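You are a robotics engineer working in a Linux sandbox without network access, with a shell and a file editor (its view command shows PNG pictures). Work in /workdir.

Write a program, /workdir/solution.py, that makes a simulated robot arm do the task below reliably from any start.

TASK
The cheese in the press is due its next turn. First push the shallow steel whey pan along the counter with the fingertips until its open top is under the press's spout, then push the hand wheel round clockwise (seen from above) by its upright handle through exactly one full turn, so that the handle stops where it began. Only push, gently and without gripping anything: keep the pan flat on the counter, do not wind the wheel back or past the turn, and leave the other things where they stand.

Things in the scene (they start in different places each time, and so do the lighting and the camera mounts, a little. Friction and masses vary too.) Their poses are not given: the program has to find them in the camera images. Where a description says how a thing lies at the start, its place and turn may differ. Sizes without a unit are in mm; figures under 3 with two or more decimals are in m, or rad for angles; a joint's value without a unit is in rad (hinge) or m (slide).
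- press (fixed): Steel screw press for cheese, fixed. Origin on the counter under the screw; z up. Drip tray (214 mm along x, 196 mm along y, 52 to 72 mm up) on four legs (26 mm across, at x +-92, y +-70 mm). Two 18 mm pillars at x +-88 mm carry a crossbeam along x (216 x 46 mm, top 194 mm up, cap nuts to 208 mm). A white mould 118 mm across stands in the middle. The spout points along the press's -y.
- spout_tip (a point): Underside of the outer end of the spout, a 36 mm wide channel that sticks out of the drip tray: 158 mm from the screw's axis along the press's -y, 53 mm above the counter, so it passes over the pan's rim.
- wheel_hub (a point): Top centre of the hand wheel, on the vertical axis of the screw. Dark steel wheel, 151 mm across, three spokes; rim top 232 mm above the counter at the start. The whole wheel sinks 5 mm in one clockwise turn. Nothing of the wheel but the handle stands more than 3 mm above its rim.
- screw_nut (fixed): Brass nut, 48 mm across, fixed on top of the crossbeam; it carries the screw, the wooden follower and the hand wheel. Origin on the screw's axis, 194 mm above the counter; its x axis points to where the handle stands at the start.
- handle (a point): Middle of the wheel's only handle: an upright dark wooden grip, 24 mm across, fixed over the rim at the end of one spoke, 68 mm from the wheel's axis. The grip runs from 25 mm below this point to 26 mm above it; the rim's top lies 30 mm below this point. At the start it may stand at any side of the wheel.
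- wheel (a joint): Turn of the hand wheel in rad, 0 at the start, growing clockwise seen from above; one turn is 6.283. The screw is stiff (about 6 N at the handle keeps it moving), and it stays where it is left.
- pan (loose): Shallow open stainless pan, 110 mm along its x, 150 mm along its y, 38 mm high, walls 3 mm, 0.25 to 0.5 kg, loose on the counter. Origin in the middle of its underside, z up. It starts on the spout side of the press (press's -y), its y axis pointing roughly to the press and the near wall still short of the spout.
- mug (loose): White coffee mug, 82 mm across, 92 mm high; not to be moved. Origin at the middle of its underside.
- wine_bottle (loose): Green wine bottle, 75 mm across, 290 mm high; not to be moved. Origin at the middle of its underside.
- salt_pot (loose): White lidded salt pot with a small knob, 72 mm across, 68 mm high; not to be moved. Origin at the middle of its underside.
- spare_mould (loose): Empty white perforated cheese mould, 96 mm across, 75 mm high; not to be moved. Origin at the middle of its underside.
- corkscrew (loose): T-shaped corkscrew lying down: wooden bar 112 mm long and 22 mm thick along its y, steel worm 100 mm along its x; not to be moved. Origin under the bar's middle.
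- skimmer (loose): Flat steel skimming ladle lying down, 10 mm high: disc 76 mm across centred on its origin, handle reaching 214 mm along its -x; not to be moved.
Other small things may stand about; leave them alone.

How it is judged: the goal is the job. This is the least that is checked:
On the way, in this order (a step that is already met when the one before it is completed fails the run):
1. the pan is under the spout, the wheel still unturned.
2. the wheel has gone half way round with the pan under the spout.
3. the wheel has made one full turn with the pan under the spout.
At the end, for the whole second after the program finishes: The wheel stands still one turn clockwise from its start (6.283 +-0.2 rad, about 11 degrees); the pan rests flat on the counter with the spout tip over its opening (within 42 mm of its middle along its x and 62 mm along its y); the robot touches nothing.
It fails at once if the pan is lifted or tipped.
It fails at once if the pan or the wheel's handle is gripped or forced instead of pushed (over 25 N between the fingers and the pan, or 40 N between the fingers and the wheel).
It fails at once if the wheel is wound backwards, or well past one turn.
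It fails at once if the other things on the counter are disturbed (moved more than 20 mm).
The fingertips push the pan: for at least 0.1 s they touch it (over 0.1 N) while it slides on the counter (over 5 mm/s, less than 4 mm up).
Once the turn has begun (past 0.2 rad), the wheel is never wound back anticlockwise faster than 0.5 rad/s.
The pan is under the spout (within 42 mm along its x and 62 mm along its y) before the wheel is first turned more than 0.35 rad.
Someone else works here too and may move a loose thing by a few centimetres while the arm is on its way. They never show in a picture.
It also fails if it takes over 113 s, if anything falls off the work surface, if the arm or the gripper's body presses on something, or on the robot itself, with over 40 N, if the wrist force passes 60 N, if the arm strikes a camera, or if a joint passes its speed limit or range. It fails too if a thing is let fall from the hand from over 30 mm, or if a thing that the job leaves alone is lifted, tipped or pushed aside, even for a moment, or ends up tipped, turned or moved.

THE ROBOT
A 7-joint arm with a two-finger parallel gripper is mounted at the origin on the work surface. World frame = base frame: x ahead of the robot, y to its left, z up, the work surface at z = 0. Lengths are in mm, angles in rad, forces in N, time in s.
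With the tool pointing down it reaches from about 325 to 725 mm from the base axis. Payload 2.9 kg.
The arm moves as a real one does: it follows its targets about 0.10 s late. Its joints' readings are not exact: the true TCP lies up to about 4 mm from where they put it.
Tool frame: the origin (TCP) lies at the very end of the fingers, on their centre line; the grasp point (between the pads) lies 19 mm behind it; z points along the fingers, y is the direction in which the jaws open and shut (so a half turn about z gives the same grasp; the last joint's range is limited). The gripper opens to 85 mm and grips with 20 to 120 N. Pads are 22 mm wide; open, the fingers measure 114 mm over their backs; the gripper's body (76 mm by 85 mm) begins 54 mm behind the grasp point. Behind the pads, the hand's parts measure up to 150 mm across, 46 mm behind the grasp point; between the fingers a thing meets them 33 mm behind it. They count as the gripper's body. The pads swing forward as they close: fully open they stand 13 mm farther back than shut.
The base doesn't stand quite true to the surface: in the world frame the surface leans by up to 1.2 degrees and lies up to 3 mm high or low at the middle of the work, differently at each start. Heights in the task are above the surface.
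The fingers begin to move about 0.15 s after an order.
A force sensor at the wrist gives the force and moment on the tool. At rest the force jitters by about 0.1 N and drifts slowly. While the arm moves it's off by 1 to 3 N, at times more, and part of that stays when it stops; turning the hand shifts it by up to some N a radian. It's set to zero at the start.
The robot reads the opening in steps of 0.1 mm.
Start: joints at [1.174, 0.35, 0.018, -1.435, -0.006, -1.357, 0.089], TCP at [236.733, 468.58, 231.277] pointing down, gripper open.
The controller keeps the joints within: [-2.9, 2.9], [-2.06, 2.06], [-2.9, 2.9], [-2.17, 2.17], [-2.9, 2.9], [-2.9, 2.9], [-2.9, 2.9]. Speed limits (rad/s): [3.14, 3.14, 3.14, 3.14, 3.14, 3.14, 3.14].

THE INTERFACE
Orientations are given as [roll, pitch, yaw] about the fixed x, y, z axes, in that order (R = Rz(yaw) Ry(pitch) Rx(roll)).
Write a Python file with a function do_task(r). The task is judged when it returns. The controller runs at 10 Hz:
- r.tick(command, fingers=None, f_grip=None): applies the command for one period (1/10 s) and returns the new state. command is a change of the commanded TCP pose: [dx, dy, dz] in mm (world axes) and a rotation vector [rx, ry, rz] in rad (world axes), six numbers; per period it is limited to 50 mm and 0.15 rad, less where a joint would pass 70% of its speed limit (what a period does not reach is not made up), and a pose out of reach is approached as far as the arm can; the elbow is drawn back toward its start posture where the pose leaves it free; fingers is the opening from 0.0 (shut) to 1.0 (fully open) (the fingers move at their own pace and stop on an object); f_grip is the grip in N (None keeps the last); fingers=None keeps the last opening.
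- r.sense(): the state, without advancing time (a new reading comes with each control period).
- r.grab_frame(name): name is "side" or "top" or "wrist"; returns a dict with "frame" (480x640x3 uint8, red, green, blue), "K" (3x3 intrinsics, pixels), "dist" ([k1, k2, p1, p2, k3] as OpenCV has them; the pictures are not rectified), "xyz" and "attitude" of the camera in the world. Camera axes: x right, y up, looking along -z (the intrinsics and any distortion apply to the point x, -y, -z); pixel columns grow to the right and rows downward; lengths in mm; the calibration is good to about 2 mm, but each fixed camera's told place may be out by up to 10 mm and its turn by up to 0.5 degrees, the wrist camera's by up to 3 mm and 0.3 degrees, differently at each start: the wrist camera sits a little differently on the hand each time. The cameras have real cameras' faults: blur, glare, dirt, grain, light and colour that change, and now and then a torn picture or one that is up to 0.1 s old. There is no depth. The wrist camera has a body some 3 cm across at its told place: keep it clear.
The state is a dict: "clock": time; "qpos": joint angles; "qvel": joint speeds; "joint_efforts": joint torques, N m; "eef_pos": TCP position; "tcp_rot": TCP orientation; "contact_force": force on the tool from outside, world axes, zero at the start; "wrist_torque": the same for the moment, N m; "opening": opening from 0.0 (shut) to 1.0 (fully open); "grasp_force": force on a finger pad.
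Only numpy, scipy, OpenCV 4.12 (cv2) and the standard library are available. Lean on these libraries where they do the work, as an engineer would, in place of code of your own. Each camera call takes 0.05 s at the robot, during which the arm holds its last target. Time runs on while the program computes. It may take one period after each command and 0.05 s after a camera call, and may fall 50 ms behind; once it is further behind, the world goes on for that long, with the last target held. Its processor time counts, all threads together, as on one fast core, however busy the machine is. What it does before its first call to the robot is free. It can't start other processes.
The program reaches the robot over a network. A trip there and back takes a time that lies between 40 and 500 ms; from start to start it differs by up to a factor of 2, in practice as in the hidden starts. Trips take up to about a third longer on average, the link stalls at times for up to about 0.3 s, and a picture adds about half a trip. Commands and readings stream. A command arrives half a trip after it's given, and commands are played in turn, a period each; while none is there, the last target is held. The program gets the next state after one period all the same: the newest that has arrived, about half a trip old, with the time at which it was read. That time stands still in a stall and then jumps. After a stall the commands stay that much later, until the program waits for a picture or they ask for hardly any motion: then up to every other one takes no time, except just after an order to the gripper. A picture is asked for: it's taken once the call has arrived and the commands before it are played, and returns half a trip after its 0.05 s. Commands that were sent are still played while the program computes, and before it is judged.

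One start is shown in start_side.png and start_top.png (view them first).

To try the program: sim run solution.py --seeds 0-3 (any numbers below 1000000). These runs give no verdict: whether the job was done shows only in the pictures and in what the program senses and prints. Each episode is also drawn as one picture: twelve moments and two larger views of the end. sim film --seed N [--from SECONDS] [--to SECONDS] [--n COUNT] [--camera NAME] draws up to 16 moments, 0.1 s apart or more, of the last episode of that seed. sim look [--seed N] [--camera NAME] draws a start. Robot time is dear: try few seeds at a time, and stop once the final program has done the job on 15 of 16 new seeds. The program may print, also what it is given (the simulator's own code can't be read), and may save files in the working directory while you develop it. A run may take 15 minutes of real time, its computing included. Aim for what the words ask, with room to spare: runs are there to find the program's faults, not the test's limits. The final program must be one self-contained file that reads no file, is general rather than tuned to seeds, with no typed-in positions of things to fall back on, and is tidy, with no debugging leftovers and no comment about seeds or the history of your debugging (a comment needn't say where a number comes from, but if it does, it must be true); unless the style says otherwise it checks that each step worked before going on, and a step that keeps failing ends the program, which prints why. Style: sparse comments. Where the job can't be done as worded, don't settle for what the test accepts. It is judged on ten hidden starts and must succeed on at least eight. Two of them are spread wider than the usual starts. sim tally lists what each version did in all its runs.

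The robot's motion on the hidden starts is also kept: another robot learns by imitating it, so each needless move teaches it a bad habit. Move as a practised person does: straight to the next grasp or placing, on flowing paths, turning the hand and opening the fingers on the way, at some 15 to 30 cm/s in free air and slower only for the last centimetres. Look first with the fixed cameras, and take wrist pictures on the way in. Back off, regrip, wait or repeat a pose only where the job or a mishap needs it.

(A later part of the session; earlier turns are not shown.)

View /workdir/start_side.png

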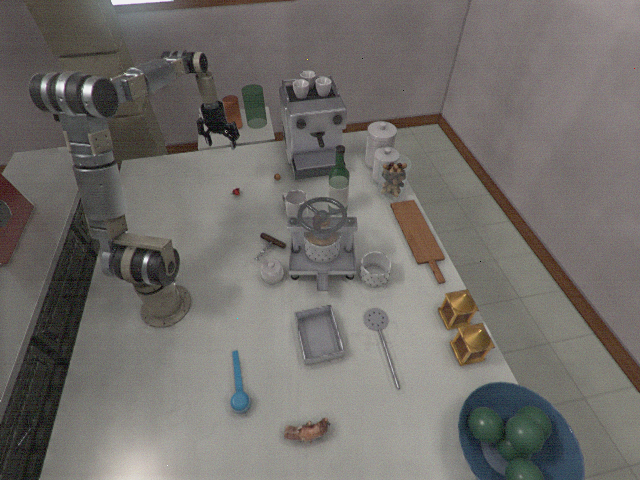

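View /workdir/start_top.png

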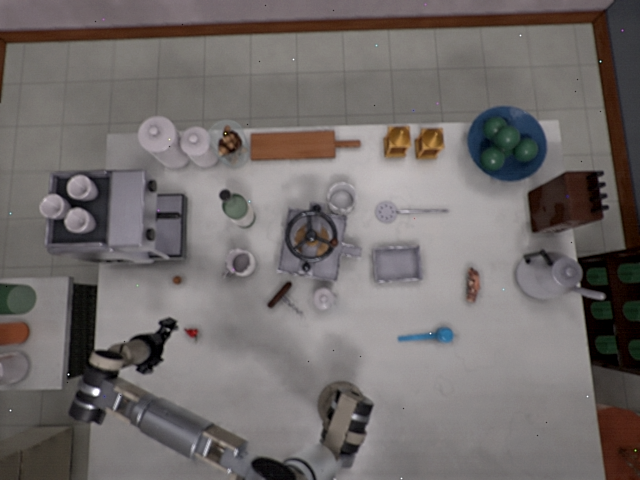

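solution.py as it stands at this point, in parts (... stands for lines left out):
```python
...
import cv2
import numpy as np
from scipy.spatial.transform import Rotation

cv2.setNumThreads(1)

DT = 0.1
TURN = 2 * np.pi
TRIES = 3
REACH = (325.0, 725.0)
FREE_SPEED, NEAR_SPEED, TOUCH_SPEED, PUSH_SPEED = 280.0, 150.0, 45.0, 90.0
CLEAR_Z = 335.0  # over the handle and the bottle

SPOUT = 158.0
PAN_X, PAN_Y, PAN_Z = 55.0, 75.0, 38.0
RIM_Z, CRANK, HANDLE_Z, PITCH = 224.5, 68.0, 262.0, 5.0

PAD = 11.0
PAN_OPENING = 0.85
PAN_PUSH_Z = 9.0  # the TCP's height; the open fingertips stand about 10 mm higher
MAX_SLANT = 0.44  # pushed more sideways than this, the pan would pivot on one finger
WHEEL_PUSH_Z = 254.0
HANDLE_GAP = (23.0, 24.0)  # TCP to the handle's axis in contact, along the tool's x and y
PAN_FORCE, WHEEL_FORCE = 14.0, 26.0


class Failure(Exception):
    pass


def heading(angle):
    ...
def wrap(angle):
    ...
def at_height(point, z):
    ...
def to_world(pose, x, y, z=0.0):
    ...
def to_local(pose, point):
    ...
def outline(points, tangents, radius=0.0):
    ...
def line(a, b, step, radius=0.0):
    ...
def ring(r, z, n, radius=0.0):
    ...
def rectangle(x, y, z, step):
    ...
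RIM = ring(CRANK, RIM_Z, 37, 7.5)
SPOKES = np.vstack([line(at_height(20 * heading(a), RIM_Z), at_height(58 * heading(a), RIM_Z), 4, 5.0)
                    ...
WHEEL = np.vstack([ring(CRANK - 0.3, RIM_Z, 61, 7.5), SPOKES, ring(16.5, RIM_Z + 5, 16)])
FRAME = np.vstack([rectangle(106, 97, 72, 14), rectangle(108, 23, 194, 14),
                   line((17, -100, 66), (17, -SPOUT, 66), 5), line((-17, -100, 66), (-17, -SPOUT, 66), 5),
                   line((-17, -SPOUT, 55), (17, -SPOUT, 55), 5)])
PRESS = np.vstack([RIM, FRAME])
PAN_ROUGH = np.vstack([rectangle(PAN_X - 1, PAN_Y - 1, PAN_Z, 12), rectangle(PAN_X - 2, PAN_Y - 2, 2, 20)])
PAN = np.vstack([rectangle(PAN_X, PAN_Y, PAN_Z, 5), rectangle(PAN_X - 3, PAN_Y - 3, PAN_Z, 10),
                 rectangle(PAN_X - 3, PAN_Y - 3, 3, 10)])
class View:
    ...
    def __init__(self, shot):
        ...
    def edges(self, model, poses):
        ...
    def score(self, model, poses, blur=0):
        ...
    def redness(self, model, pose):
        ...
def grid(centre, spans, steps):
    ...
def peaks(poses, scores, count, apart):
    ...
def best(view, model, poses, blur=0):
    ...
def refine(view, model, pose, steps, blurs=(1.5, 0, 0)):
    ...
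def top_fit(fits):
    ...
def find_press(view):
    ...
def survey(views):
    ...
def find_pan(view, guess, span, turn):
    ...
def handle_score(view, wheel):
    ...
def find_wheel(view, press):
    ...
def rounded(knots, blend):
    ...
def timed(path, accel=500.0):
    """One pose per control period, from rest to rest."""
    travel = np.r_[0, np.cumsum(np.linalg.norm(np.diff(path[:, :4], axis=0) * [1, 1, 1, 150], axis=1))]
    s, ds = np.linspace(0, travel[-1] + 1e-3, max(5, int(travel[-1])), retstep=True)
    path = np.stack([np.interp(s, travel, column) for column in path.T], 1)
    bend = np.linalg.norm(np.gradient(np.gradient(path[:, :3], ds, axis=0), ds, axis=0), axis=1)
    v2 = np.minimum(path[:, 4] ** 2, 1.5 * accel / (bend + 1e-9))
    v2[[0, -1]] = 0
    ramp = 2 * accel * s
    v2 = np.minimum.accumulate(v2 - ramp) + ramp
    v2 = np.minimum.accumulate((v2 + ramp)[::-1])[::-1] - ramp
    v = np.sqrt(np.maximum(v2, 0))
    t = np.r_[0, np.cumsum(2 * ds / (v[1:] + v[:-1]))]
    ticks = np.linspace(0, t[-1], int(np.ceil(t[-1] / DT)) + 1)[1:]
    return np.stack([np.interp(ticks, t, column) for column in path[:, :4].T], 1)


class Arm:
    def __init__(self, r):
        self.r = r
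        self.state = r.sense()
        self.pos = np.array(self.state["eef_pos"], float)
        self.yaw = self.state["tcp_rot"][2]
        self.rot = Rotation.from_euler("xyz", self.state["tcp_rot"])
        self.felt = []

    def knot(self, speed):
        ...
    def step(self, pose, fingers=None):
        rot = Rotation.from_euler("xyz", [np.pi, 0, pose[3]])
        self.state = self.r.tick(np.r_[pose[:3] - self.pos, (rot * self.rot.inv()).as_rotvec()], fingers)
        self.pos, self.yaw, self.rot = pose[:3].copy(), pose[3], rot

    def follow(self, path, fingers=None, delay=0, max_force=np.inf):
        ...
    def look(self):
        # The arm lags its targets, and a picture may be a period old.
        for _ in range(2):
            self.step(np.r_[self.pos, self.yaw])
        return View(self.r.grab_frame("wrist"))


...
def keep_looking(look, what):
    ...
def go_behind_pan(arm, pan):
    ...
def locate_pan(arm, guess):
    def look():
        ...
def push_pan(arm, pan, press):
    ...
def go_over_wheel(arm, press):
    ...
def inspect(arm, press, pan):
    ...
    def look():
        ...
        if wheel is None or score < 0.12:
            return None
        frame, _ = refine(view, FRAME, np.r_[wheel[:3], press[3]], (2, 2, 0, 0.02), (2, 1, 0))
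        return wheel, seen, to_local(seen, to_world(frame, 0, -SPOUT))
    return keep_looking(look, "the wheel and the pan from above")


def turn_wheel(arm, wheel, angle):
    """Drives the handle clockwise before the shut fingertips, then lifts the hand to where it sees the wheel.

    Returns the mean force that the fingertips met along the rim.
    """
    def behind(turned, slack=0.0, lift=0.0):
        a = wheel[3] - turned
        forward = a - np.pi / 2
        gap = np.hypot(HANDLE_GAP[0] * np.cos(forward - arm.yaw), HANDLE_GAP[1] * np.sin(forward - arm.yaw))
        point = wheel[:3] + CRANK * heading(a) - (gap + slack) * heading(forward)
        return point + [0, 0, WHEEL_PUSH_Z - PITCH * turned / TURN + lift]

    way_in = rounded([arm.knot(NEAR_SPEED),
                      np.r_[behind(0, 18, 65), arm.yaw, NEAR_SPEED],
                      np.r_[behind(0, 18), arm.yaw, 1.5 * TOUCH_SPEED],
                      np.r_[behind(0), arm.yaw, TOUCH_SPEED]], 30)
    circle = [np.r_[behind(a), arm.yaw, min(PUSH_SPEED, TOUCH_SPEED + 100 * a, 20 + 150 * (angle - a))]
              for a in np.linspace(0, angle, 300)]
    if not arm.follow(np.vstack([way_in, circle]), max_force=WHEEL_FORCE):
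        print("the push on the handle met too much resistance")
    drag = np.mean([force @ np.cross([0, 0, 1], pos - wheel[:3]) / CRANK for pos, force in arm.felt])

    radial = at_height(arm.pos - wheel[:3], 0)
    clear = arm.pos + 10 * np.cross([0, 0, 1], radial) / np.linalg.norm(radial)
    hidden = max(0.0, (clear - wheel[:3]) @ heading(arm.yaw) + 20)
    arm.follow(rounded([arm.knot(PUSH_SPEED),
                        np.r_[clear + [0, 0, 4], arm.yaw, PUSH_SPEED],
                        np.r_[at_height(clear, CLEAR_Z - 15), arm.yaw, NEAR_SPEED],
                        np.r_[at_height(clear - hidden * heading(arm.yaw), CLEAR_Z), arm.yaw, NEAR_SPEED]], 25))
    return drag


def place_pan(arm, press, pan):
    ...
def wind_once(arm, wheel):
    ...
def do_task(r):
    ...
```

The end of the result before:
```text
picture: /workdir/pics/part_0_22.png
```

```bash
cd /workdir; cat > dev/an2.py <<'E'
import sys,glob,pickle; sys.path.insert(0,'.')
from solution import *
np.set_printoptions(suppress=True,precision=1,linewidth=200,floatmode='fixed')
d=pickle.load(open(f'data/r{sys.argv[1]}.pkl','rb'))
cmd=d['s0']['eef_pos']+np.cumsum([l[0][:3] for l in d['log']],0)
print(d['s0']['eef_pos'],[s[1] for s in d['shots']])
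for i in range(int(sys.argv[2]),int(sys.argv[3]),int(sys.argv[4])):
    s=d['log'][i][1]; print(i,'%.2f'%s['clock'],cmd[i],s['eef_pos'],s['contact_force'],'yaw %.3f q7 %.2f op %.2f'%(s['tcp_rot'][2],s['qpos'][6],s['opening']))
E
python3 dev/an2.py 3624_13116 0 98 1;  python3 dev/an2.py 3196_12930 0 5 1; python3 dev/an2.py 3196_12930 40 75 1
```

View /workdir/pics/part_0_22.png

```text
[230.6 468.7 225.6] [0, 0, 45, 97, 151, 215]
0 0.68 [231.4 466.8 227.0] [230.5 468.8 225.9] [-0.0  0.6  0.9] yaw 1.108 q7 0.09 op 1.00
1 0.78 [233.9 461.3 231.1] [230.5 468.8 225.9] [0.2 0.3 0.8] yaw 1.108 q7 0.09 op 1.00
2 0.88 [238.1 452.2 237.9] [231.6 469.3 226.4] [-0.2  0.7  0.1] yaw 1.108 q7 0.09 op 1.00
3 0.98 [243.9 439.4 247.4] [234.6 466.0 230.9] [0.1 0.4 1.5] yaw 1.111 q7 0.08 op 0.87
4 1.07 [251.3 422.9 259.6] [238.8 460.2 237.2] [0.7 0.9 0.0] yaw 1.114 q7 0.07 op 0.85
5 1.18 [260.3 403.0 274.4] [245.2 448.6 246.2] [0.1 2.0 0.2] yaw 1.119 q7 0.04 op 0.85
6 1.28 [268.8 384.4 287.7] [253.8 432.3 258.6] [-0.1  1.0  1.7] yaw 1.127 q7 0.01 op 0.85
7 1.38 [277.6 365.0 298.9] [262.9 413.9 272.3] [-0.3 -0.4  1.1] yaw 1.138 q7 -0.04 op 0.85
8 1.48 [287.3 343.6 308.8] [270.6 395.0 285.4] [0.1 2.5 0.6] yaw 1.148 q7 -0.08 op 0.85
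9 1.58 [298.0 320.1 317.1] [279.0 376.0 297.6] [-0.7  0.1  1.8] yaw 1.159 q7 -0.13 op 0.85
10 1.68 [309.0 295.8 323.6] [288.3 356.1 308.8] [0.7 1.4 0.4] yaw 1.172 q7 -0.19 op 0.85
11 1.77 [320.2 271.1 328.4] [297.5 335.7 317.4] [0.7 2.3 0.2] yaw 1.184 q7 -0.24 op 0.85
12 1.88 [331.5 246.2 331.7] [309.2 310.0 325.8] [ 0.2  0.6 -0.1] yaw 1.200 q7 -0.32 op 0.85
13 1.98 [342.8 221.2 333.8] [320.2 285.5 331.8] [-0.5 -0.0 -0.1] yaw 1.215 q7 -0.39 op 0.85
14 2.08 [354.2 196.1 334.7] [331.4 260.6 336.1] [ 1.0 -0.1  1.5] yaw 1.229 q7 -0.47 op 0.85
15 2.18 [365.6 171.0 334.8] [342.6 235.7 339.0] [-0.5  0.1  1.5] yaw 1.243 q7 -0.54 op 0.85
16 2.28 [376.9 146.0 334.8] [353.8 210.6 340.6] [ 0.1 -0.6  1.6] yaw 1.257 q7 -0.62 op 0.85
17 2.38 [388.3 120.9 334.8] [365.0 185.5 341.1] [-1.1  1.2  2.4] yaw 1.271 q7 -0.71 op 0.85
18 2.48 [399.7  95.8 334.8] [375.0 159.7 341.3] [1.2 0.8 1.9] yaw 1.285 q7 -0.79 op 0.85
19 2.58 [411.1  70.7 334.8] [383.9 135.9 340.6] [-0.5 -1.3  1.7] yaw 1.298 q7 -0.87 op 0.85
20 2.67 [421.9  46.7 334.7] [394.9 111.0 340.6] [-0.1  0.4  0.7] yaw 1.312 q7 -0.95 op 0.85
21 2.78 [432.2  24.1 333.3] [406.9  84.2 340.7] [-0.9  2.0 -0.6] yaw 1.328 q7 -1.05 op 0.85
22 2.88 [442.2   2.1 330.3] [417.9  59.7 340.7] [ 0.4  0.2 -1.5] yaw 1.341 q7 -1.13 op 0.85
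23 2.98 [451.9 -19.3 325.7] [428.4  36.4 340.1] [-1.5  0.9  0.6] yaw 1.354 q7 -1.21 op 0.85
24 3.08 [461.1 -39.6 319.5] [437.3  16.0 338.4] [-0.4  1.0 -0.8] yaw 1.366 q7 -1.28 op 0.85
25 3.18 [470.0 -59.2 311.9] [446.8  -7.4 334.7] [0.1 0.7 0.4] yaw 1.380 q7 -1.36 op 0.85
26 3.27 [478.8 -78.7 302.3] [454.6 -24.9 330.6] [1.0 1.1 0.5] yaw 1.389 q7 -1.41 op 0.85
27 3.38 [487.3 -97.4 291.2] [464.7 -49.9 323.2] [-0.8  0.2  0.2] yaw 1.398 q7 -1.48 op 0.85
28 3.48 [ 495.5 -115.4  278.4] [473.3 -70.5 315.0] [-1.2  1.8  0.5] yaw 1.407 q7 -1.54 op 0.85
29 3.58 [ 503.4 -132.8  264.0] [481.7 -90.4 305.0] [-0.0  1.0 -0.1] yaw 1.416 q7 -1.59 op 0.85
30 3.67 [ 510.6 -148.6  248.7] [ 489.1 -108.3  294.4] [-0.5  0.3  0.5] yaw 1.424 q7 -1.63 op 0.85
31 3.78 [ 517.1 -163.1  233.0] [ 497.4 -128.3  280.1] [-0.4 -0.2  0.2] yaw 1.433 q7 -1.68 op 0.85
32 3.88 [ 523.0 -176.2  217.0] [ 504.8 -144.8  265.6] [-1.4  0.7  0.8] yaw 1.443 q7 -1.72 op 0.85
33 3.98 [ 528.6 -188.5  201.6] [ 511.1 -158.9  251.5] [-0.7  1.3  3.4] yaw 1.451 q7 -1.75 op 0.85
34 4.08 [ 534.0 -200.4  186.7] [ 517.8 -174.0  234.5] [-1.3 -1.0  2.0] yaw 1.460 q7 -1.79 op 0.85
35 4.18 [ 539.2 -211.8  172.5] [ 523.6 -186.8  218.9] [ 0.1 -0.6  1.1] yaw 1.467 q7 -1.81 op 0.85
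36 4.28 [ 544.1 -222.7  158.8] [ 529.2 -197.6  205.0] [ 0.8 -0.5  1.2] yaw 1.473 q7 -1.83 op 0.85
37 4.38 [ 548.9 -233.1  145.7] [ 537.6 -208.3  188.5] [-0.6  0.2  0.9] yaw 1.481 q7 -1.85 op 0.85
38 4.48 [ 553.4 -243.1  133.1] [ 544.7 -217.4  173.8] [ 0.6 -0.9  0.4] yaw 1.488 q7 -1.87 op 0.85
39 4.58 [ 557.7 -252.7  121.2] [ 550.9 -226.7  159.8] [-0.8  1.2  1.5] yaw 1.496 q7 -1.89 op 0.85
40 4.67 [ 561.0 -260.0  112.1] [ 555.7 -236.1  147.7] [-0.5  1.0  0.2] yaw 1.502 q7 -1.90 op 0.85
41 4.78 [ 563.0 -264.3  106.6] [ 560.5 -245.8  135.3] [-0.4 -0.2  2.2] yaw 1.508 q7 -1.92 op 0.85
42 4.88 [ 563.7 -265.8  104.8] [ 564.7 -255.3  123.3] [-0.4  1.8  1.0] yaw 1.513 q7 -1.93 op 0.85
43 4.98 [ 563.7 -265.8  104.8] [ 567.5 -261.5  115.6] [-0.2  0.6  1.1] yaw 1.516 q7 -1.94 op 0.85
44 5.08 [ 563.7 -265.8  104.8] [ 568.9 -264.6  111.8] [-0.0  0.7  0.8] yaw 1.518 q7 -1.94 op 0.85
45 5.47 [ 563.4 -265.6  102.5] [ 570.8 -266.0  110.0] [-0.4  0.6  0.7] yaw 1.520 q7 -1.93 op 0.85
46 5.58 [ 562.6 -264.9   95.6] [ 570.8 -266.0  110.0] [-0.5  0.8  1.1] yaw 1.520 q7 -1.93 op 0.85
47 5.67 [ 561.1 -263.8   84.1] [ 571.4 -266.3  109.4] [0.0 1.0 1.6] yaw 1.519 q7 -1.93 op 0.85
48 5.77 [ 559.4 -262.5   69.9] [ 570.5 -265.8  105.5] [0.7 0.3 0.7] yaw 1.518 q7 -1.93 op 0.85
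49 5.88 [ 558.0 -261.4   55.7] [ 569.3 -265.0   98.2] [ 0.3 -0.2  1.1] yaw 1.515 q7 -1.92 op 0.85
50 5.97 [ 557.3 -260.9   42.5] [ 567.7 -263.8   86.6] [-1.4 -0.0  0.7] yaw 1.512 q7 -1.92 op 0.85
51 6.07 [ 557.1 -260.7   30.8] [ 566.0 -262.5   73.4] [-2.1  0.7  1.3] yaw 1.509 q7 -1.92 op 0.85
52 6.17 [ 557.1 -260.4   21.0] [ 564.7 -261.5   58.4] [-2.0  1.8  0.5] yaw 1.506 q7 -1.91 op 0.85
53 6.28 [ 557.2 -258.6   13.1] [ 563.9 -261.0   45.1] [-1.0  0.1  1.3] yaw 1.505 q7 -1.91 op 0.85
54 6.38 [ 557.4 -254.4    8.1] [ 563.5 -260.8   33.5] [-0.5  1.2 -0.1] yaw 1.504 q7 -1.91 op 0.85
55 6.47 [ 557.8 -249.0    7.3] [ 563.3 -260.1   24.8] [-0.1  0.1  1.1] yaw 1.504 q7 -1.91 op 0.85
56 6.57 [ 558.0 -243.9    7.3] [ 563.0 -258.1   17.6] [0.3 0.7 0.4] yaw 1.502 q7 -1.90 op 0.85
57 6.67 [ 558.2 -238.8    7.3] [ 562.7 -254.3   13.6] [-0.8 -0.1  1.4] yaw 1.501 q7 -1.89 op 0.85
58 6.77 [ 558.2 -233.3    7.3] [ 562.8 -248.6   10.9] [-0.6  0.5  0.8] yaw 1.502 q7 -1.88 op 0.85
59 6.87 [ 558.3 -227.2    7.3] [ 562.4 -242.8    8.6] [-0.3  0.9  0.7] yaw 1.503 q7 -1.87 op 0.85
60 6.97 [ 558.3 -220.2    7.3] [ 562.9 -237.0    9.5] [-0.4  0.8 -0.3] yaw 1.502 q7 -1.86 op 0.85
61 7.08 [ 558.3 -212.4    7.3] [ 563.6 -231.1   10.8] [-0.7 -0.5 -0.6] yaw 1.503 q7 -1.85 op 0.85
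62 7.17 [ 558.3 -204.1    7.3] [ 564.0 -224.7   11.8] [0.1 0.6 0.5] yaw 1.503 q7 -1.84 op 0.85
63 7.28 [ 558.3 -195.4    7.3] [ 564.3 -217.3   12.4] [ 0.4 -0.7 -0.7] yaw 1.504 q7 -1.83 op 0.85
64 7.37 [ 558.3 -186.8    7.3] [ 564.4 -209.9   12.7] [ 0.1 -0.9  0.9] yaw 1.504 q7 -1.82 op 0.85
65 7.39 [ 558.2 -178.1    7.3] [ 564.4 -207.8   12.7] [ 0.8 -0.8  0.5] yaw 1.504 q7 -1.81 op 0.85
66 7.58 [ 558.2 -169.4    7.3] [ 564.5 -192.0   12.9] [0.7 0.4 1.0] yaw 1.504 q7 -1.79 op 0.85
67 7.67 [ 558.2 -160.7    7.3] [ 565.0 -184.5   13.0] [0.7 0.7 1.3] yaw 1.507 q7 -1.78 op 0.85
68 7.78 [ 558.2 -152.1    7.3] [ 564.2 -179.1   13.0] [-0.4 -1.2  0.9] yaw 1.503 q7 -1.76 op 0.85
69 7.88 [ 558.2 -143.4    7.3] [ 564.3 -170.2   12.9] [-0.5  0.3  1.1] yaw 1.503 q7 -1.75 op 0.85
70 7.97 [ 558.2 -136.5    7.3] [ 564.4 -161.8   12.9] [0.2 1.0 0.4] yaw 1.503 q7 -1.73 op 0.85
71 8.07 [ 558.2 -134.1    7.3] [ 564.4 -152.5   13.0] [-0.4 -0.5 -0.5] yaw 1.504 q7 -1.72 op 0.85
72 8.18 [ 558.1 -136.4    8.4] [ 564.5 -143.8   13.0] [1.0 0.6 1.1] yaw 1.504 q7 -1.70 op 0.85
73 8.28 [ 557.7 -142.7   11.7] [ 564.6 -136.8   13.0] [0.5 0.2 0.3] yaw 1.506 q7 -1.69 op 0.85
74 8.38 [ 557.4 -147.3   19.3] [ 565.0 -132.3   13.1] [ 0.3  0.0 -0.3] yaw 1.509 q7 -1.69 op 0.85
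75 8.47 [ 557.3 -149.4   31.2] [ 566.0 -130.4   13.8] [-0.1  2.0  0.7] yaw 1.514 q7 -1.69 op 0.85
76 8.56 [ 557.2 -150.1   47.0] [ 563.3 -136.2   15.2] [0.8 0.8 0.3] yaw 1.512 q7 -1.70 op 0.85
77 8.68 [ 557.3 -148.4   67.5] [ 560.9 -147.6   23.6] [ 0.4  0.6 -0.9] yaw 1.501 q7 -1.70 op 0.85
78 8.78 [ 557.3 -144.4   91.2] [ 560.5 -154.2   36.3] [-0.7 -0.3 -0.9] yaw 1.495 q7 -1.71 op 0.85
79 8.88 [ 557.4 -138.8  116.6] [ 562.4 -150.4   52.2] [-1.3  0.1 -0.5] yaw 1.502 q7 -1.71 op 0.85
80 8.97 [ 557.5 -132.3  143.0] [ 562.6 -148.9   72.3] [0.2 0.7 0.6] yaw 1.500 q7 -1.70 op 0.85
81 9.07 [ 557.6 -125.1  169.8] [ 562.0 -148.5   93.7] [-0.1 -2.4  0.7] yaw 1.491 q7 -1.69 op 0.81
82 9.17 [ 557.7 -117.7  196.7] [ 562.2 -143.2  118.9] [0.8 2.4 0.7] yaw 1.484 q7 -1.67 op 0.64
83 9.28 [ 557.8 -110.2  223.5] [ 562.5 -136.2  147.4] [-1.1  0.7  1.8] yaw 1.475 q7 -1.65 op 0.45
84 9.38 [ 558.1 -101.3  249.8] [ 562.7 -129.1  174.2] [-0.2  1.7  0.3] yaw 1.466 q7 -1.62 op 0.27
85 9.47 [558.8 -90.7 273.2] [ 562.9 -121.6  201.1] [0.7 1.0 1.9] yaw 1.457 q7 -1.60 op 0.09
86 9.57 [560.0 -78.6 292.4] [ 563.0 -114.7  225.7] [0.9 0.6 0.7] yaw 1.447 q7 -1.57 op 0.00
87 9.68 [561.4 -65.5 306.9] [ 563.5 -105.3  254.1] [1.2 0.7 1.6] yaw 1.437 q7 -1.54 op 0.00
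88 9.77 [563.3 -50.2 317.8] [564.2 -95.8 275.6] [0.0 0.6 2.5] yaw 1.429 q7 -1.52 op 0.00
89 9.87 [565.6 -34.1 324.0] [565.3 -83.9 295.4] [ 0.3  0.7 -0.2] yaw 1.422 q7 -1.48 op 0.00
90 9.97 [568.4 -14.8 327.7] [566.7 -71.0 310.6] [ 0.9 -1.7 -0.2] yaw 1.416 q7 -1.45 op 0.00
91 10.07 [570.9   2.2 330.8] [568.8 -54.8 322.8] [1.3 1.1 0.1] yaw 1.412 q7 -1.42 op 0.00
92 10.18 [572.7  14.2 333.0] [570.8 -38.6 330.7] [-0.4 -1.7  1.7] yaw 1.410 q7 -1.38 op 0.00
93 10.28 [573.8  21.5 334.3] [573.1 -19.8 337.1] [-1.0  0.5  1.5] yaw 1.410 q7 -1.35 op 0.00
94 10.37 [574.1  23.9 334.8] [575.3  -3.2 341.1] [0.1 1.3 1.7] yaw 1.413 q7 -1.32 op 0.00
95 10.47 [574.1  23.9 334.8] [577.4  13.7 342.4] [-0.4  0.7  0.8] yaw 1.421 q7 -1.30 op 0.00
96 10.57 [574.1  23.9 334.8] [579.0  21.6 342.2] [0.2 0.9 0.5] yaw 1.421 q7 -1.28 op 0.00
97 11.01 [572.6  25.4 333.5] [580.3  22.6 340.5] [-0.6  0.6  1.0] yaw 1.417 q7 -1.27 op 0.00
[232.8 471.0 231.0] [0, 0, 44, 96, 145, 222, 256]
0 0.80 [233.4 469.0 232.3] [233.1 470.9 231.1] [0.0 0.0 0.0] yaw 1.110 q7 0.09 op 1.00
1 0.90 [235.1 463.2 236.4] [233.1 470.9 231.1] [-0.2 -0.1  0.0] yaw 1.110 q7 0.09 op 1.00
2 1.00 [237.9 453.6 243.1] [233.1 470.8 231.3] [ 0.1 -0.1 -0.6] yaw 1.110 q7 0.09 op 1.00
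3 1.09 [241.9 440.0 252.5] [233.5 470.6 232.9] [-0.1  0.5 -0.5] yaw 1.112 q7 0.09 op 0.96
4 1.20 [247.0 422.6 264.6] [237.4 465.5 238.7] [ 0.7  0.9 -1.0] yaw 1.113 q7 0.08 op 0.85
[232.8 471.0 231.0] [0, 0, 44, 96, 145, 222, 256]
40 4.69 [ 452.3 -275.1  106.8] [ 440.1 -247.4  155.5] [ 1.2 -0.7 -0.1] yaw 1.410 q7 -1.95 op 0.85
41 4.69 [ 452.7 -276.6  104.9] [ 440.1 -247.4  155.5] [ 1.2 -0.7 -0.1] yaw 1.410 q7 -1.95 op 0.85
42 5.00 [ 452.7 -276.6  104.9] [ 447.9 -269.0  124.5] [ 1.0 -0.2  0.1] yaw 1.418 q7 -2.00 op 0.85
43 5.09 [ 452.7 -276.6  104.9] [ 449.8 -268.2  123.6] [ 0.7 -0.0 -0.2] yaw 1.420 q7 -2.00 op 0.85
44 5.81 [ 452.6 -276.6  102.4] [ 457.2 -280.3  104.2] [ 0.2 -0.7 -0.1] yaw 1.427 q7 -2.00 op 0.85
45 5.92 [ 452.2 -276.7   95.1] [ 457.2 -280.4  104.2] [-0.1 -0.6  0.2] yaw 1.427 q7 -2.00 op 0.85
46 6.02 [ 451.5 -276.9   82.8] [ 457.2 -280.1  104.2] [-0.1 -0.1  0.4] yaw 1.428 q7 -2.00 op 0.85
47 6.12 [ 450.8 -277.1   68.0] [ 457.5 -278.9  101.8] [ 0.0 -0.2  0.6] yaw 1.427 q7 -1.99 op 0.85
48 6.22 [ 450.2 -277.2   53.5] [ 457.6 -279.1   97.5] [-0.1 -0.3  1.3] yaw 1.421 q7 -1.99 op 0.85
49 6.31 [ 449.9 -277.3   40.1] [ 457.0 -279.5   87.6] [ 0.2 -0.7  2.0] yaw 1.412 q7 -1.98 op 0.85
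50 6.42 [ 449.9 -277.3   28.5] [ 455.5 -280.0   71.6] [-0.4 -0.3 -0.8] yaw 1.400 q7 -1.97 op 0.85
51 6.52 [ 450.0 -276.6   19.0] [ 454.8 -280.4   57.2] [-0.4  0.6 -0.2] yaw 1.392 q7 -1.96 op 0.85
52 6.61 [ 450.5 -274.0   11.7] [ 454.5 -280.5   44.8] [ 0.6 -1.1  0.9] yaw 1.388 q7 -1.96 op 0.85
53 6.72 [ 451.4 -269.0    8.3] [ 454.2 -280.2   31.3] [-0.1 -0.2  0.3] yaw 1.386 q7 -1.96 op 0.85
54 6.82 [ 452.3 -263.6    8.1] [ 454.2 -279.0   21.0] [-0.1 -1.0  0.3] yaw 1.384 q7 -1.95 op 0.85
55 6.92 [ 453.0 -258.3    8.1] [ 454.5 -275.9   13.2] [ 0.6 -0.4 -0.8] yaw 1.382 q7 -1.95 op 0.85
56 7.01 [ 453.5 -253.0    8.1] [ 454.6 -272.7    9.6] [ 0.4 -0.9 -0.1] yaw 1.380 q7 -1.94 op 0.85
57 7.12 [ 454.0 -247.2    8.1] [ 455.1 -267.0    7.0] [ 0.4 -0.6  0.8] yaw 1.381 q7 -1.93 op 0.85
58 7.22 [ 454.3 -240.5    8.1] [ 455.1 -261.4    5.1] [-0.4 -0.5 -0.5] yaw 1.382 q7 -1.91 op 0.85
59 7.30 [ 454.7 -233.0    8.1] [ 455.9 -257.0    5.5] [-0.2 -1.9  0.3] yaw 1.383 q7 -1.90 op 0.85
60 7.41 [ 455.1 -224.7    8.1] [ 456.9 -250.9    6.6] [ 1.0 -1.1 -0.8] yaw 1.380 q7 -1.89 op 0.85
61 7.50 [ 455.5 -215.9    8.1] [ 457.7 -244.9    7.4] [ 0.3 -1.0  0.1] yaw 1.381 q7 -1.88 op 0.85
62 7.62 [ 455.9 -207.0    8.1] [ 458.4 -236.2    8.0] [-0.3 -1.0 -0.3] yaw 1.382 q7 -1.86 op 0.85
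63 7.72 [ 456.4 -198.0    8.1] [ 458.9 -227.9    8.3] [ 0.4 -0.5  0.3] yaw 1.383 q7 -1.84 op 0.85
64 7.82 [ 456.8 -189.1    8.1] [ 459.4 -219.2    8.4] [-0.4  0.1  0.9] yaw 1.383 q7 -1.82 op 0.85
65 7.92 [ 457.2 -180.1    8.1] [ 459.9 -210.2    8.5] [ 0.7 -0.6  0.1] yaw 1.383 q7 -1.81 op 0.85
66 8.01 [ 457.7 -171.2    8.1] [ 460.3 -202.0    8.5] [ 0.6 -0.9  1.0] yaw 1.383 q7 -1.79 op 0.85
67 8.11 [ 458.1 -162.2    8.1] [ 460.7 -193.1    8.5] [-0.5 -0.5  0.1] yaw 1.383 q7 -1.77 op 0.85
68 8.20 [ 458.5 -153.2    8.1] [ 461.1 -184.9    8.5] [-0.4 -0.6  0.4] yaw 1.383 q7 -1.75 op 0.85
69 8.32 [ 458.9 -145.9    8.1] [ 461.6 -174.5    8.5] [ 0.3 -0.4  0.1] yaw 1.383 q7 -1.73 op 0.85
70 8.42 [ 459.0 -143.4    8.1] [ 462.0 -165.6    8.5] [-0.4 -0.5 -0.4] yaw 1.383 q7 -1.71 op 0.85
71 8.52 [ 458.6 -145.6    9.3] [ 462.5 -156.7    8.5] [ 0.1 -0.5 -0.3] yaw 1.383 q7 -1.69 op 0.85
72 8.62 [ 457.5 -151.9   12.6] [ 462.9 -149.2    8.5] [-0.1  0.4  0.1] yaw 1.384 q7 -1.68 op 0.85
73 8.72 [ 456.7 -156.5   20.3] [ 463.7 -143.9    8.6] [ 0.1 -0.7 -0.2] yaw 1.389 q7 -1.67 op 0.85
74 8.82 [ 456.3 -158.5   32.2] [ 464.5 -143.0    9.4] [ 0.9  0.9 -0.2] yaw 1.393 q7 -1.67 op 0.85
```

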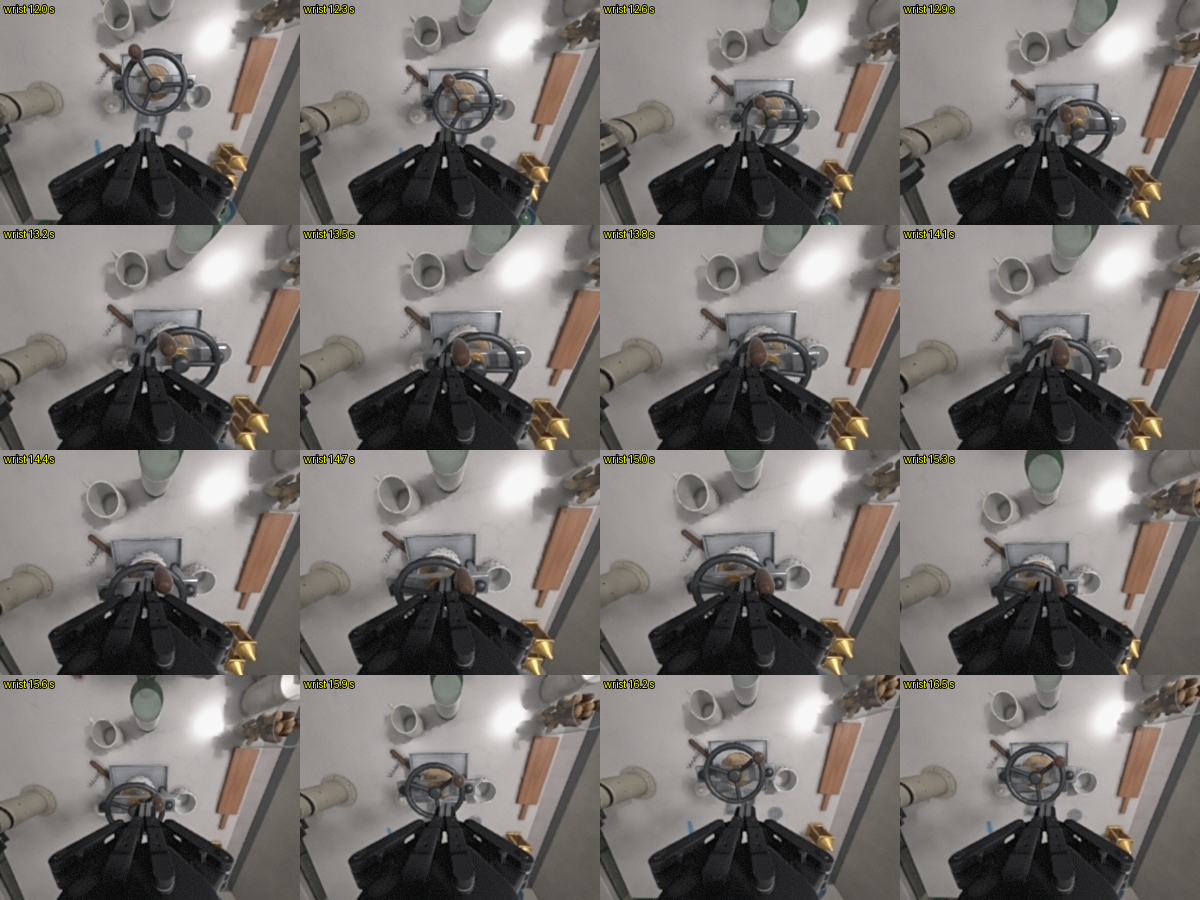

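```bash
cd /workdir; python3 - <<'E'
import glob,pickle,numpy as np
np.set_printoptions(suppress=True,precision=2,linewidth=200)
for f in sorted(glob.glob('data/c*.pkl')):
    d=pickle.load(open(f,'rb')); L=d['log']
    print(f,L[0][0][:3],L[0][1]['eef_pos'],L[0][1]['qpos'],d['s2b']['eef_pos']-L[-1][0][:3])
for f in sorted(glob.glob('data/r*.pkl')):
    d=pickle.load(open(f,'rb')); L=d['log']
    cmd=d['s0']['eef_pos']+np.cumsum([l[0][:3] for l in d['log']],0)
    print(f,d['s0']['eef_pos'],d['s0']['tcp_rot'],[L[s[1]+1][1]['eef_pos']-cmd[s[1]-1] for s in d['shots'][2:-1]])
for f in sorted(glob.glob('data/g*.pkl')):
    d=pickle.load(open(f,'rb')); print(d['s']['eef_pos'],d['s']['qpos']-[1.174, 0.35, 0.018, -1.435, -0.006, -1.357, 0.089])
E
```

```text
data/c3072_13127.pkl [237.84 467.37 232.37] [237.16 469.26 231.1 ] [ 1.17  0.35  0.02 -1.43 -0.01 -1.36  0.09] [-0.41 -0.47  0.5 ]
data/c3122_13178.pkl [236.98 467.5  232.35] [236.57 469.62 231.12] [ 1.17  0.35  0.02 -1.43 -0.01 -1.36  0.09] [ 0.18 -1.31  0.37]
data/c3193_13205.pkl [235.31 467.71 231.95] [234.55 469.83 230.87] [ 1.17  0.35  0.02 -1.43 -0.   -1.36  0.09] [ 1.66 -4.3   0.62]
data/c3258_13105.pkl [237.53 466.91 232.22] [236.88 468.93 231.1 ] [ 1.17  0.35  0.02 -1.43 -0.01 -1.36  0.09] [-0.25 -1.67  0.33]
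data/c3280_13096.pkl [235.85 467.88 232.08] [235.6  469.88 230.85] [ 1.17  0.35  0.02 -1.43 -0.   -1.36  0.09] [ 1.23 -1.47  0.57]
data/c3373_13042.pkl [237.47 467.44 232.15] [236.73 469.5  231.12] [ 1.17  0.35  0.02 -1.43 -0.01 -1.36  0.09] [-0.04 -1.21  0.34]
data/r3196_12930.pkl [232.83 470.95 230.98] [-3.14 -0.    1.11] [array([ 4.44, -3.78, -0.72]), array([ 3.83, -2.35,  0.8 ]), array([ 3.38, -3.85,  0.2 ]), array([ 3.67, -0.66,  0.22])]
data/r3241_13218.pkl [236.46 468.47 230.98] [-3.14  0.    1.1 ] [array([ 1.32, -0.2 , -0.41]), array([ 0.19, -0.93,  0.35]), array([0.26, 0.03, 0.2 ]), array([ 0.28, -0.66,  0.25])]
data/r3624_13116.pkl [230.58 468.66 225.64] [-3.14  0.01  1.11] [array([ 7.11, -0.25,  5.24]), array([ 6.2 , -2.09,  5.67]), array([5.79, 1.79, 5.54])]
[232.8  470.32 228.42] [ 0.  0.  0.  0.  0. -0.  0.]
[234.25 467.69 225.81] [-0.    0.    0.   -0.01  0.    0.    0.  ]
[236.04 466.88 228.51] [-0.   -0.    0.   -0.01 -0.    0.    0.  ]
[236.83 469.14 228.44] [-0.  0.  0.  0. -0.  0.  0.]
[237.18 469.24 231.03] [-0. -0.  0.  0. -0.  0.  0.]
[236.81 468.74 231.  ] [-0. -0.  0.  0. -0. -0.  0.]
[236.54 469.57 228.42] [-0.  0.  0.  0. -0.  0.  0.]
[233.21 471.2  228.42] [ 0.  0.  0.  0. -0.  0.  0.]
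[231.93 468.6  228.57] [ 0.   -0.    0.   -0.01 -0.    0.    0.  ]
[232.09 468.53 228.61] [ 0.   -0.    0.   -0.01 -0.    0.    0.  ]
[231.44 471.22 230.75] [ 0. -0.  0.  0.  0. -0.  0.]
[232.9  470.66 231.  ] [ 0. -0.  0.  0.  0. -0.  0.]
[233.06 470.86 228.42] [0. 0. 0. 0. 0. 0. 0.]
[233.14 471.08 231.  ] [ 0. -0.  0.  0.  0.  0.  0.]
```

```bash
cd /workdir; python3 - <<'E'
s=open('solution.py').read()
def rep(a,b):
    global s
    assert a in s,a
    s=s.replace(a,b)
rep('''REACH = (325.0, 725.0)
''','''START_TCP = (236.733, 468.58, 231.277)
REACH = (325.0, 725.0)
WRIST_RANGE = 2.72  # the last joint's, less a margin
''')
rep('''CLEAR_Z = 335.0''','''TURN_SPEED = 1.3
CLEAR_Z = 335.0''')
rep("PAN_PUSH_Z = 9.0 ","PAN_PUSH_Z = 10.0 ")
rep('''HANDLE_GAP = (23.0, 24.0)  # TCP to the handle's axis in contact, along the tool's x and y
''','''HANDLE_R, FINGER_R = 12.0, 12.0
ARM_GIVE = 5.0  # how far the arm yields to the screw's stiffness
''')
rep("* [1, 1, 1, 150]","* [1, 1, 1, 30]")
rep('''    v2 = np.minimum(path[:, 4] ** 2, 1.5 * accel / (bend + 1e-9))
''','''    twist = np.abs(np.gradient(path[:, 3], ds))
    v2 = np.minimum(np.minimum(path[:, 4], TURN_SPEED / (twist + 1e-9)) ** 2, 1.5 * accel / (bend + 1e-9))
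''')
rep('''        self.pos = np.array(self.state["eef_pos"], float)
        self.yaw = self.state["tcp_rot"][2]
        self.rot = Rotation.from_euler("xyz", self.state["tcp_rot"])
''','''        self.pos, self.yaw = np.array(START_TCP), self.state["tcp_rot"][2]
''')
rep('''        rot = Rotation.from_euler("xyz", [np.pi, 0, pose[3]])
        self.state = self.r.tick(np.r_[pose[:3] - self.pos, (rot * self.rot.inv()).as_rotvec()], fingers)
        self.pos, self.yaw, self.rot = pose[:3].copy(), pose[3], rot
''','''        self.state = self.r.tick(np.r_[pose[:3] - self.pos, 0, 0, pose[3] - self.yaw], fingers)
        self.pos, self.yaw = pose[:3].copy(), pose[3]

    def last_joint(self, pos):
        """About where the last joint would stand with the hand moved to pos without turning."""
        here = self.state["eef_pos"]
        return self.state["qpos"][6] + wrap(np.arctan2(pos[1], pos[0]) - np.arctan2(here[1], here[0]))
''')
rep('''        return View(self.r.grab_frame("wrist"))
''','''        shot = self.r.grab_frame("wrist")
        self.state = self.r.sense()
        # What the controller did not reach is not made up, so count on from where the arm stands.
        if np.abs(self.state["qvel"]).max() < 0.05:
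            if np.linalg.norm(self.state["eef_pos"] - self.pos) > 8:
                self.pos = np.array(self.state["eef_pos"], float)
            self.yaw += wrap(self.state["tcp_rot"][2] - self.yaw)
        return View(shot)
''')
rep(s[s.index('def turn_wheel'):s.index("    if not arm.follow(np.vstack([way_in")],'''def turn_wheel(arm, wheel, angle):
    """Drives the handle clockwise before the shut fingertips, then lifts the hand to where it sees the wheel.

    The fingers do not slide on the wood, so the hand turns with the wheel. For the part of the turn that
    the last joint cannot follow, they roll inward across the handle.
    Returns the mean force that they met along the rim.
    """
    spin = max(0.0, angle - (TURN - 2 * WRIST_RANGE))
    roll = HANDLE_R * (angle - spin)

    def behind(share, slack=0.0, lift=0.0):
        a = wheel[3] - share * angle
        out = roll * (0.6 - share)
        back = np.sqrt((HANDLE_R + FINGER_R) ** 2 - out ** 2) + slack
        point = wheel[:3] + (CRANK + out) * heading(a) + back * heading(a + np.pi / 2)
        return point + [0, 0, WHEEL_PUSH_Z - PITCH * share * angle / TURN + lift]

    yaw = arm.yaw + max(0.0, arm.last_joint(behind(0)) + spin - WRIST_RANGE)
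    way_in = rounded([arm.knot(FREE_SPEED),
                      np.r_[behind(0, 18, 62), yaw + 0.25 * (arm.yaw - yaw), NEAR_SPEED],
                      np.r_[behind(0, 18), yaw, 1.5 * TOUCH_SPEED],
                      np.r_[behind(0), yaw, TOUCH_SPEED]], 30)
    circle = [np.r_[behind(share, -ARM_GIVE * min(1.0, share * angle / 0.1)), yaw - share * spin,
                    min(PUSH_SPEED, TOUCH_SPEED + 100 * share * angle, 20 + 150 * (1 - share) * angle)]
              for share in np.linspace(0, 1, 400)]
''')
rep("clear = arm.pos + 10 * np.cross","clear = arm.pos + 16 * np.cross")
open('solution.py','w').write(s)
E
cat solution.py dev/rec.py > dev/try.py; sim run dev/try.py --seeds 20-22
```

```text
seed 20: ran (30.23 s, 0.29 s of it while the program computed)
  peaks (forces smoothed over 0.04 s; joint_speed as a share of its limit): {'wrist_N': 39.94, 'joint_speed': 0.41}
  printed:
    spout tip -9 mm across and 9 mm along from the pan's middle
    the push on the handle met too much resistance
    wheel turned 3.28 rad
    wheel turned 6.16 rad
    wheel turned 6.21 rad
    done
    rec 3241_13218
seed 21: ran (25.86 s, 0.26 s of it while the program computed)
  peaks (forces smoothed over 0.04 s; joint_speed as a share of its limit): {'wrist_N': 37.27, 'joint_speed': 0.59}
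  printed:
    spout tip -9 mm across and 8 mm along from the pan's middle
    the push on the handle met too much resistance
    wheel turned 3.95 rad
    wheel turned 6.35 rad
    done
    rec 3624_13116
seed 22: ran (22.67 s, 0.38 s of it while the program computed)
  peaks (forces smoothed over 0.04 s; joint_speed as a share of its limit): {'wrist_N': 10.73, 'joint_speed': 0.43}
  printed:
    spout tip 1 mm across and -9 mm along from the pan's middle
    wheel turned 6.25 rad
    done
    rec 3196_12930
seed 20 drawn, picture: /workdir/pics/film_26_20.png
seed 21 drawn, picture: /workdir/pics/film_26_21.png
seed 22 drawn, picture: /workdir/pics/film_26_22.png
3 run
```

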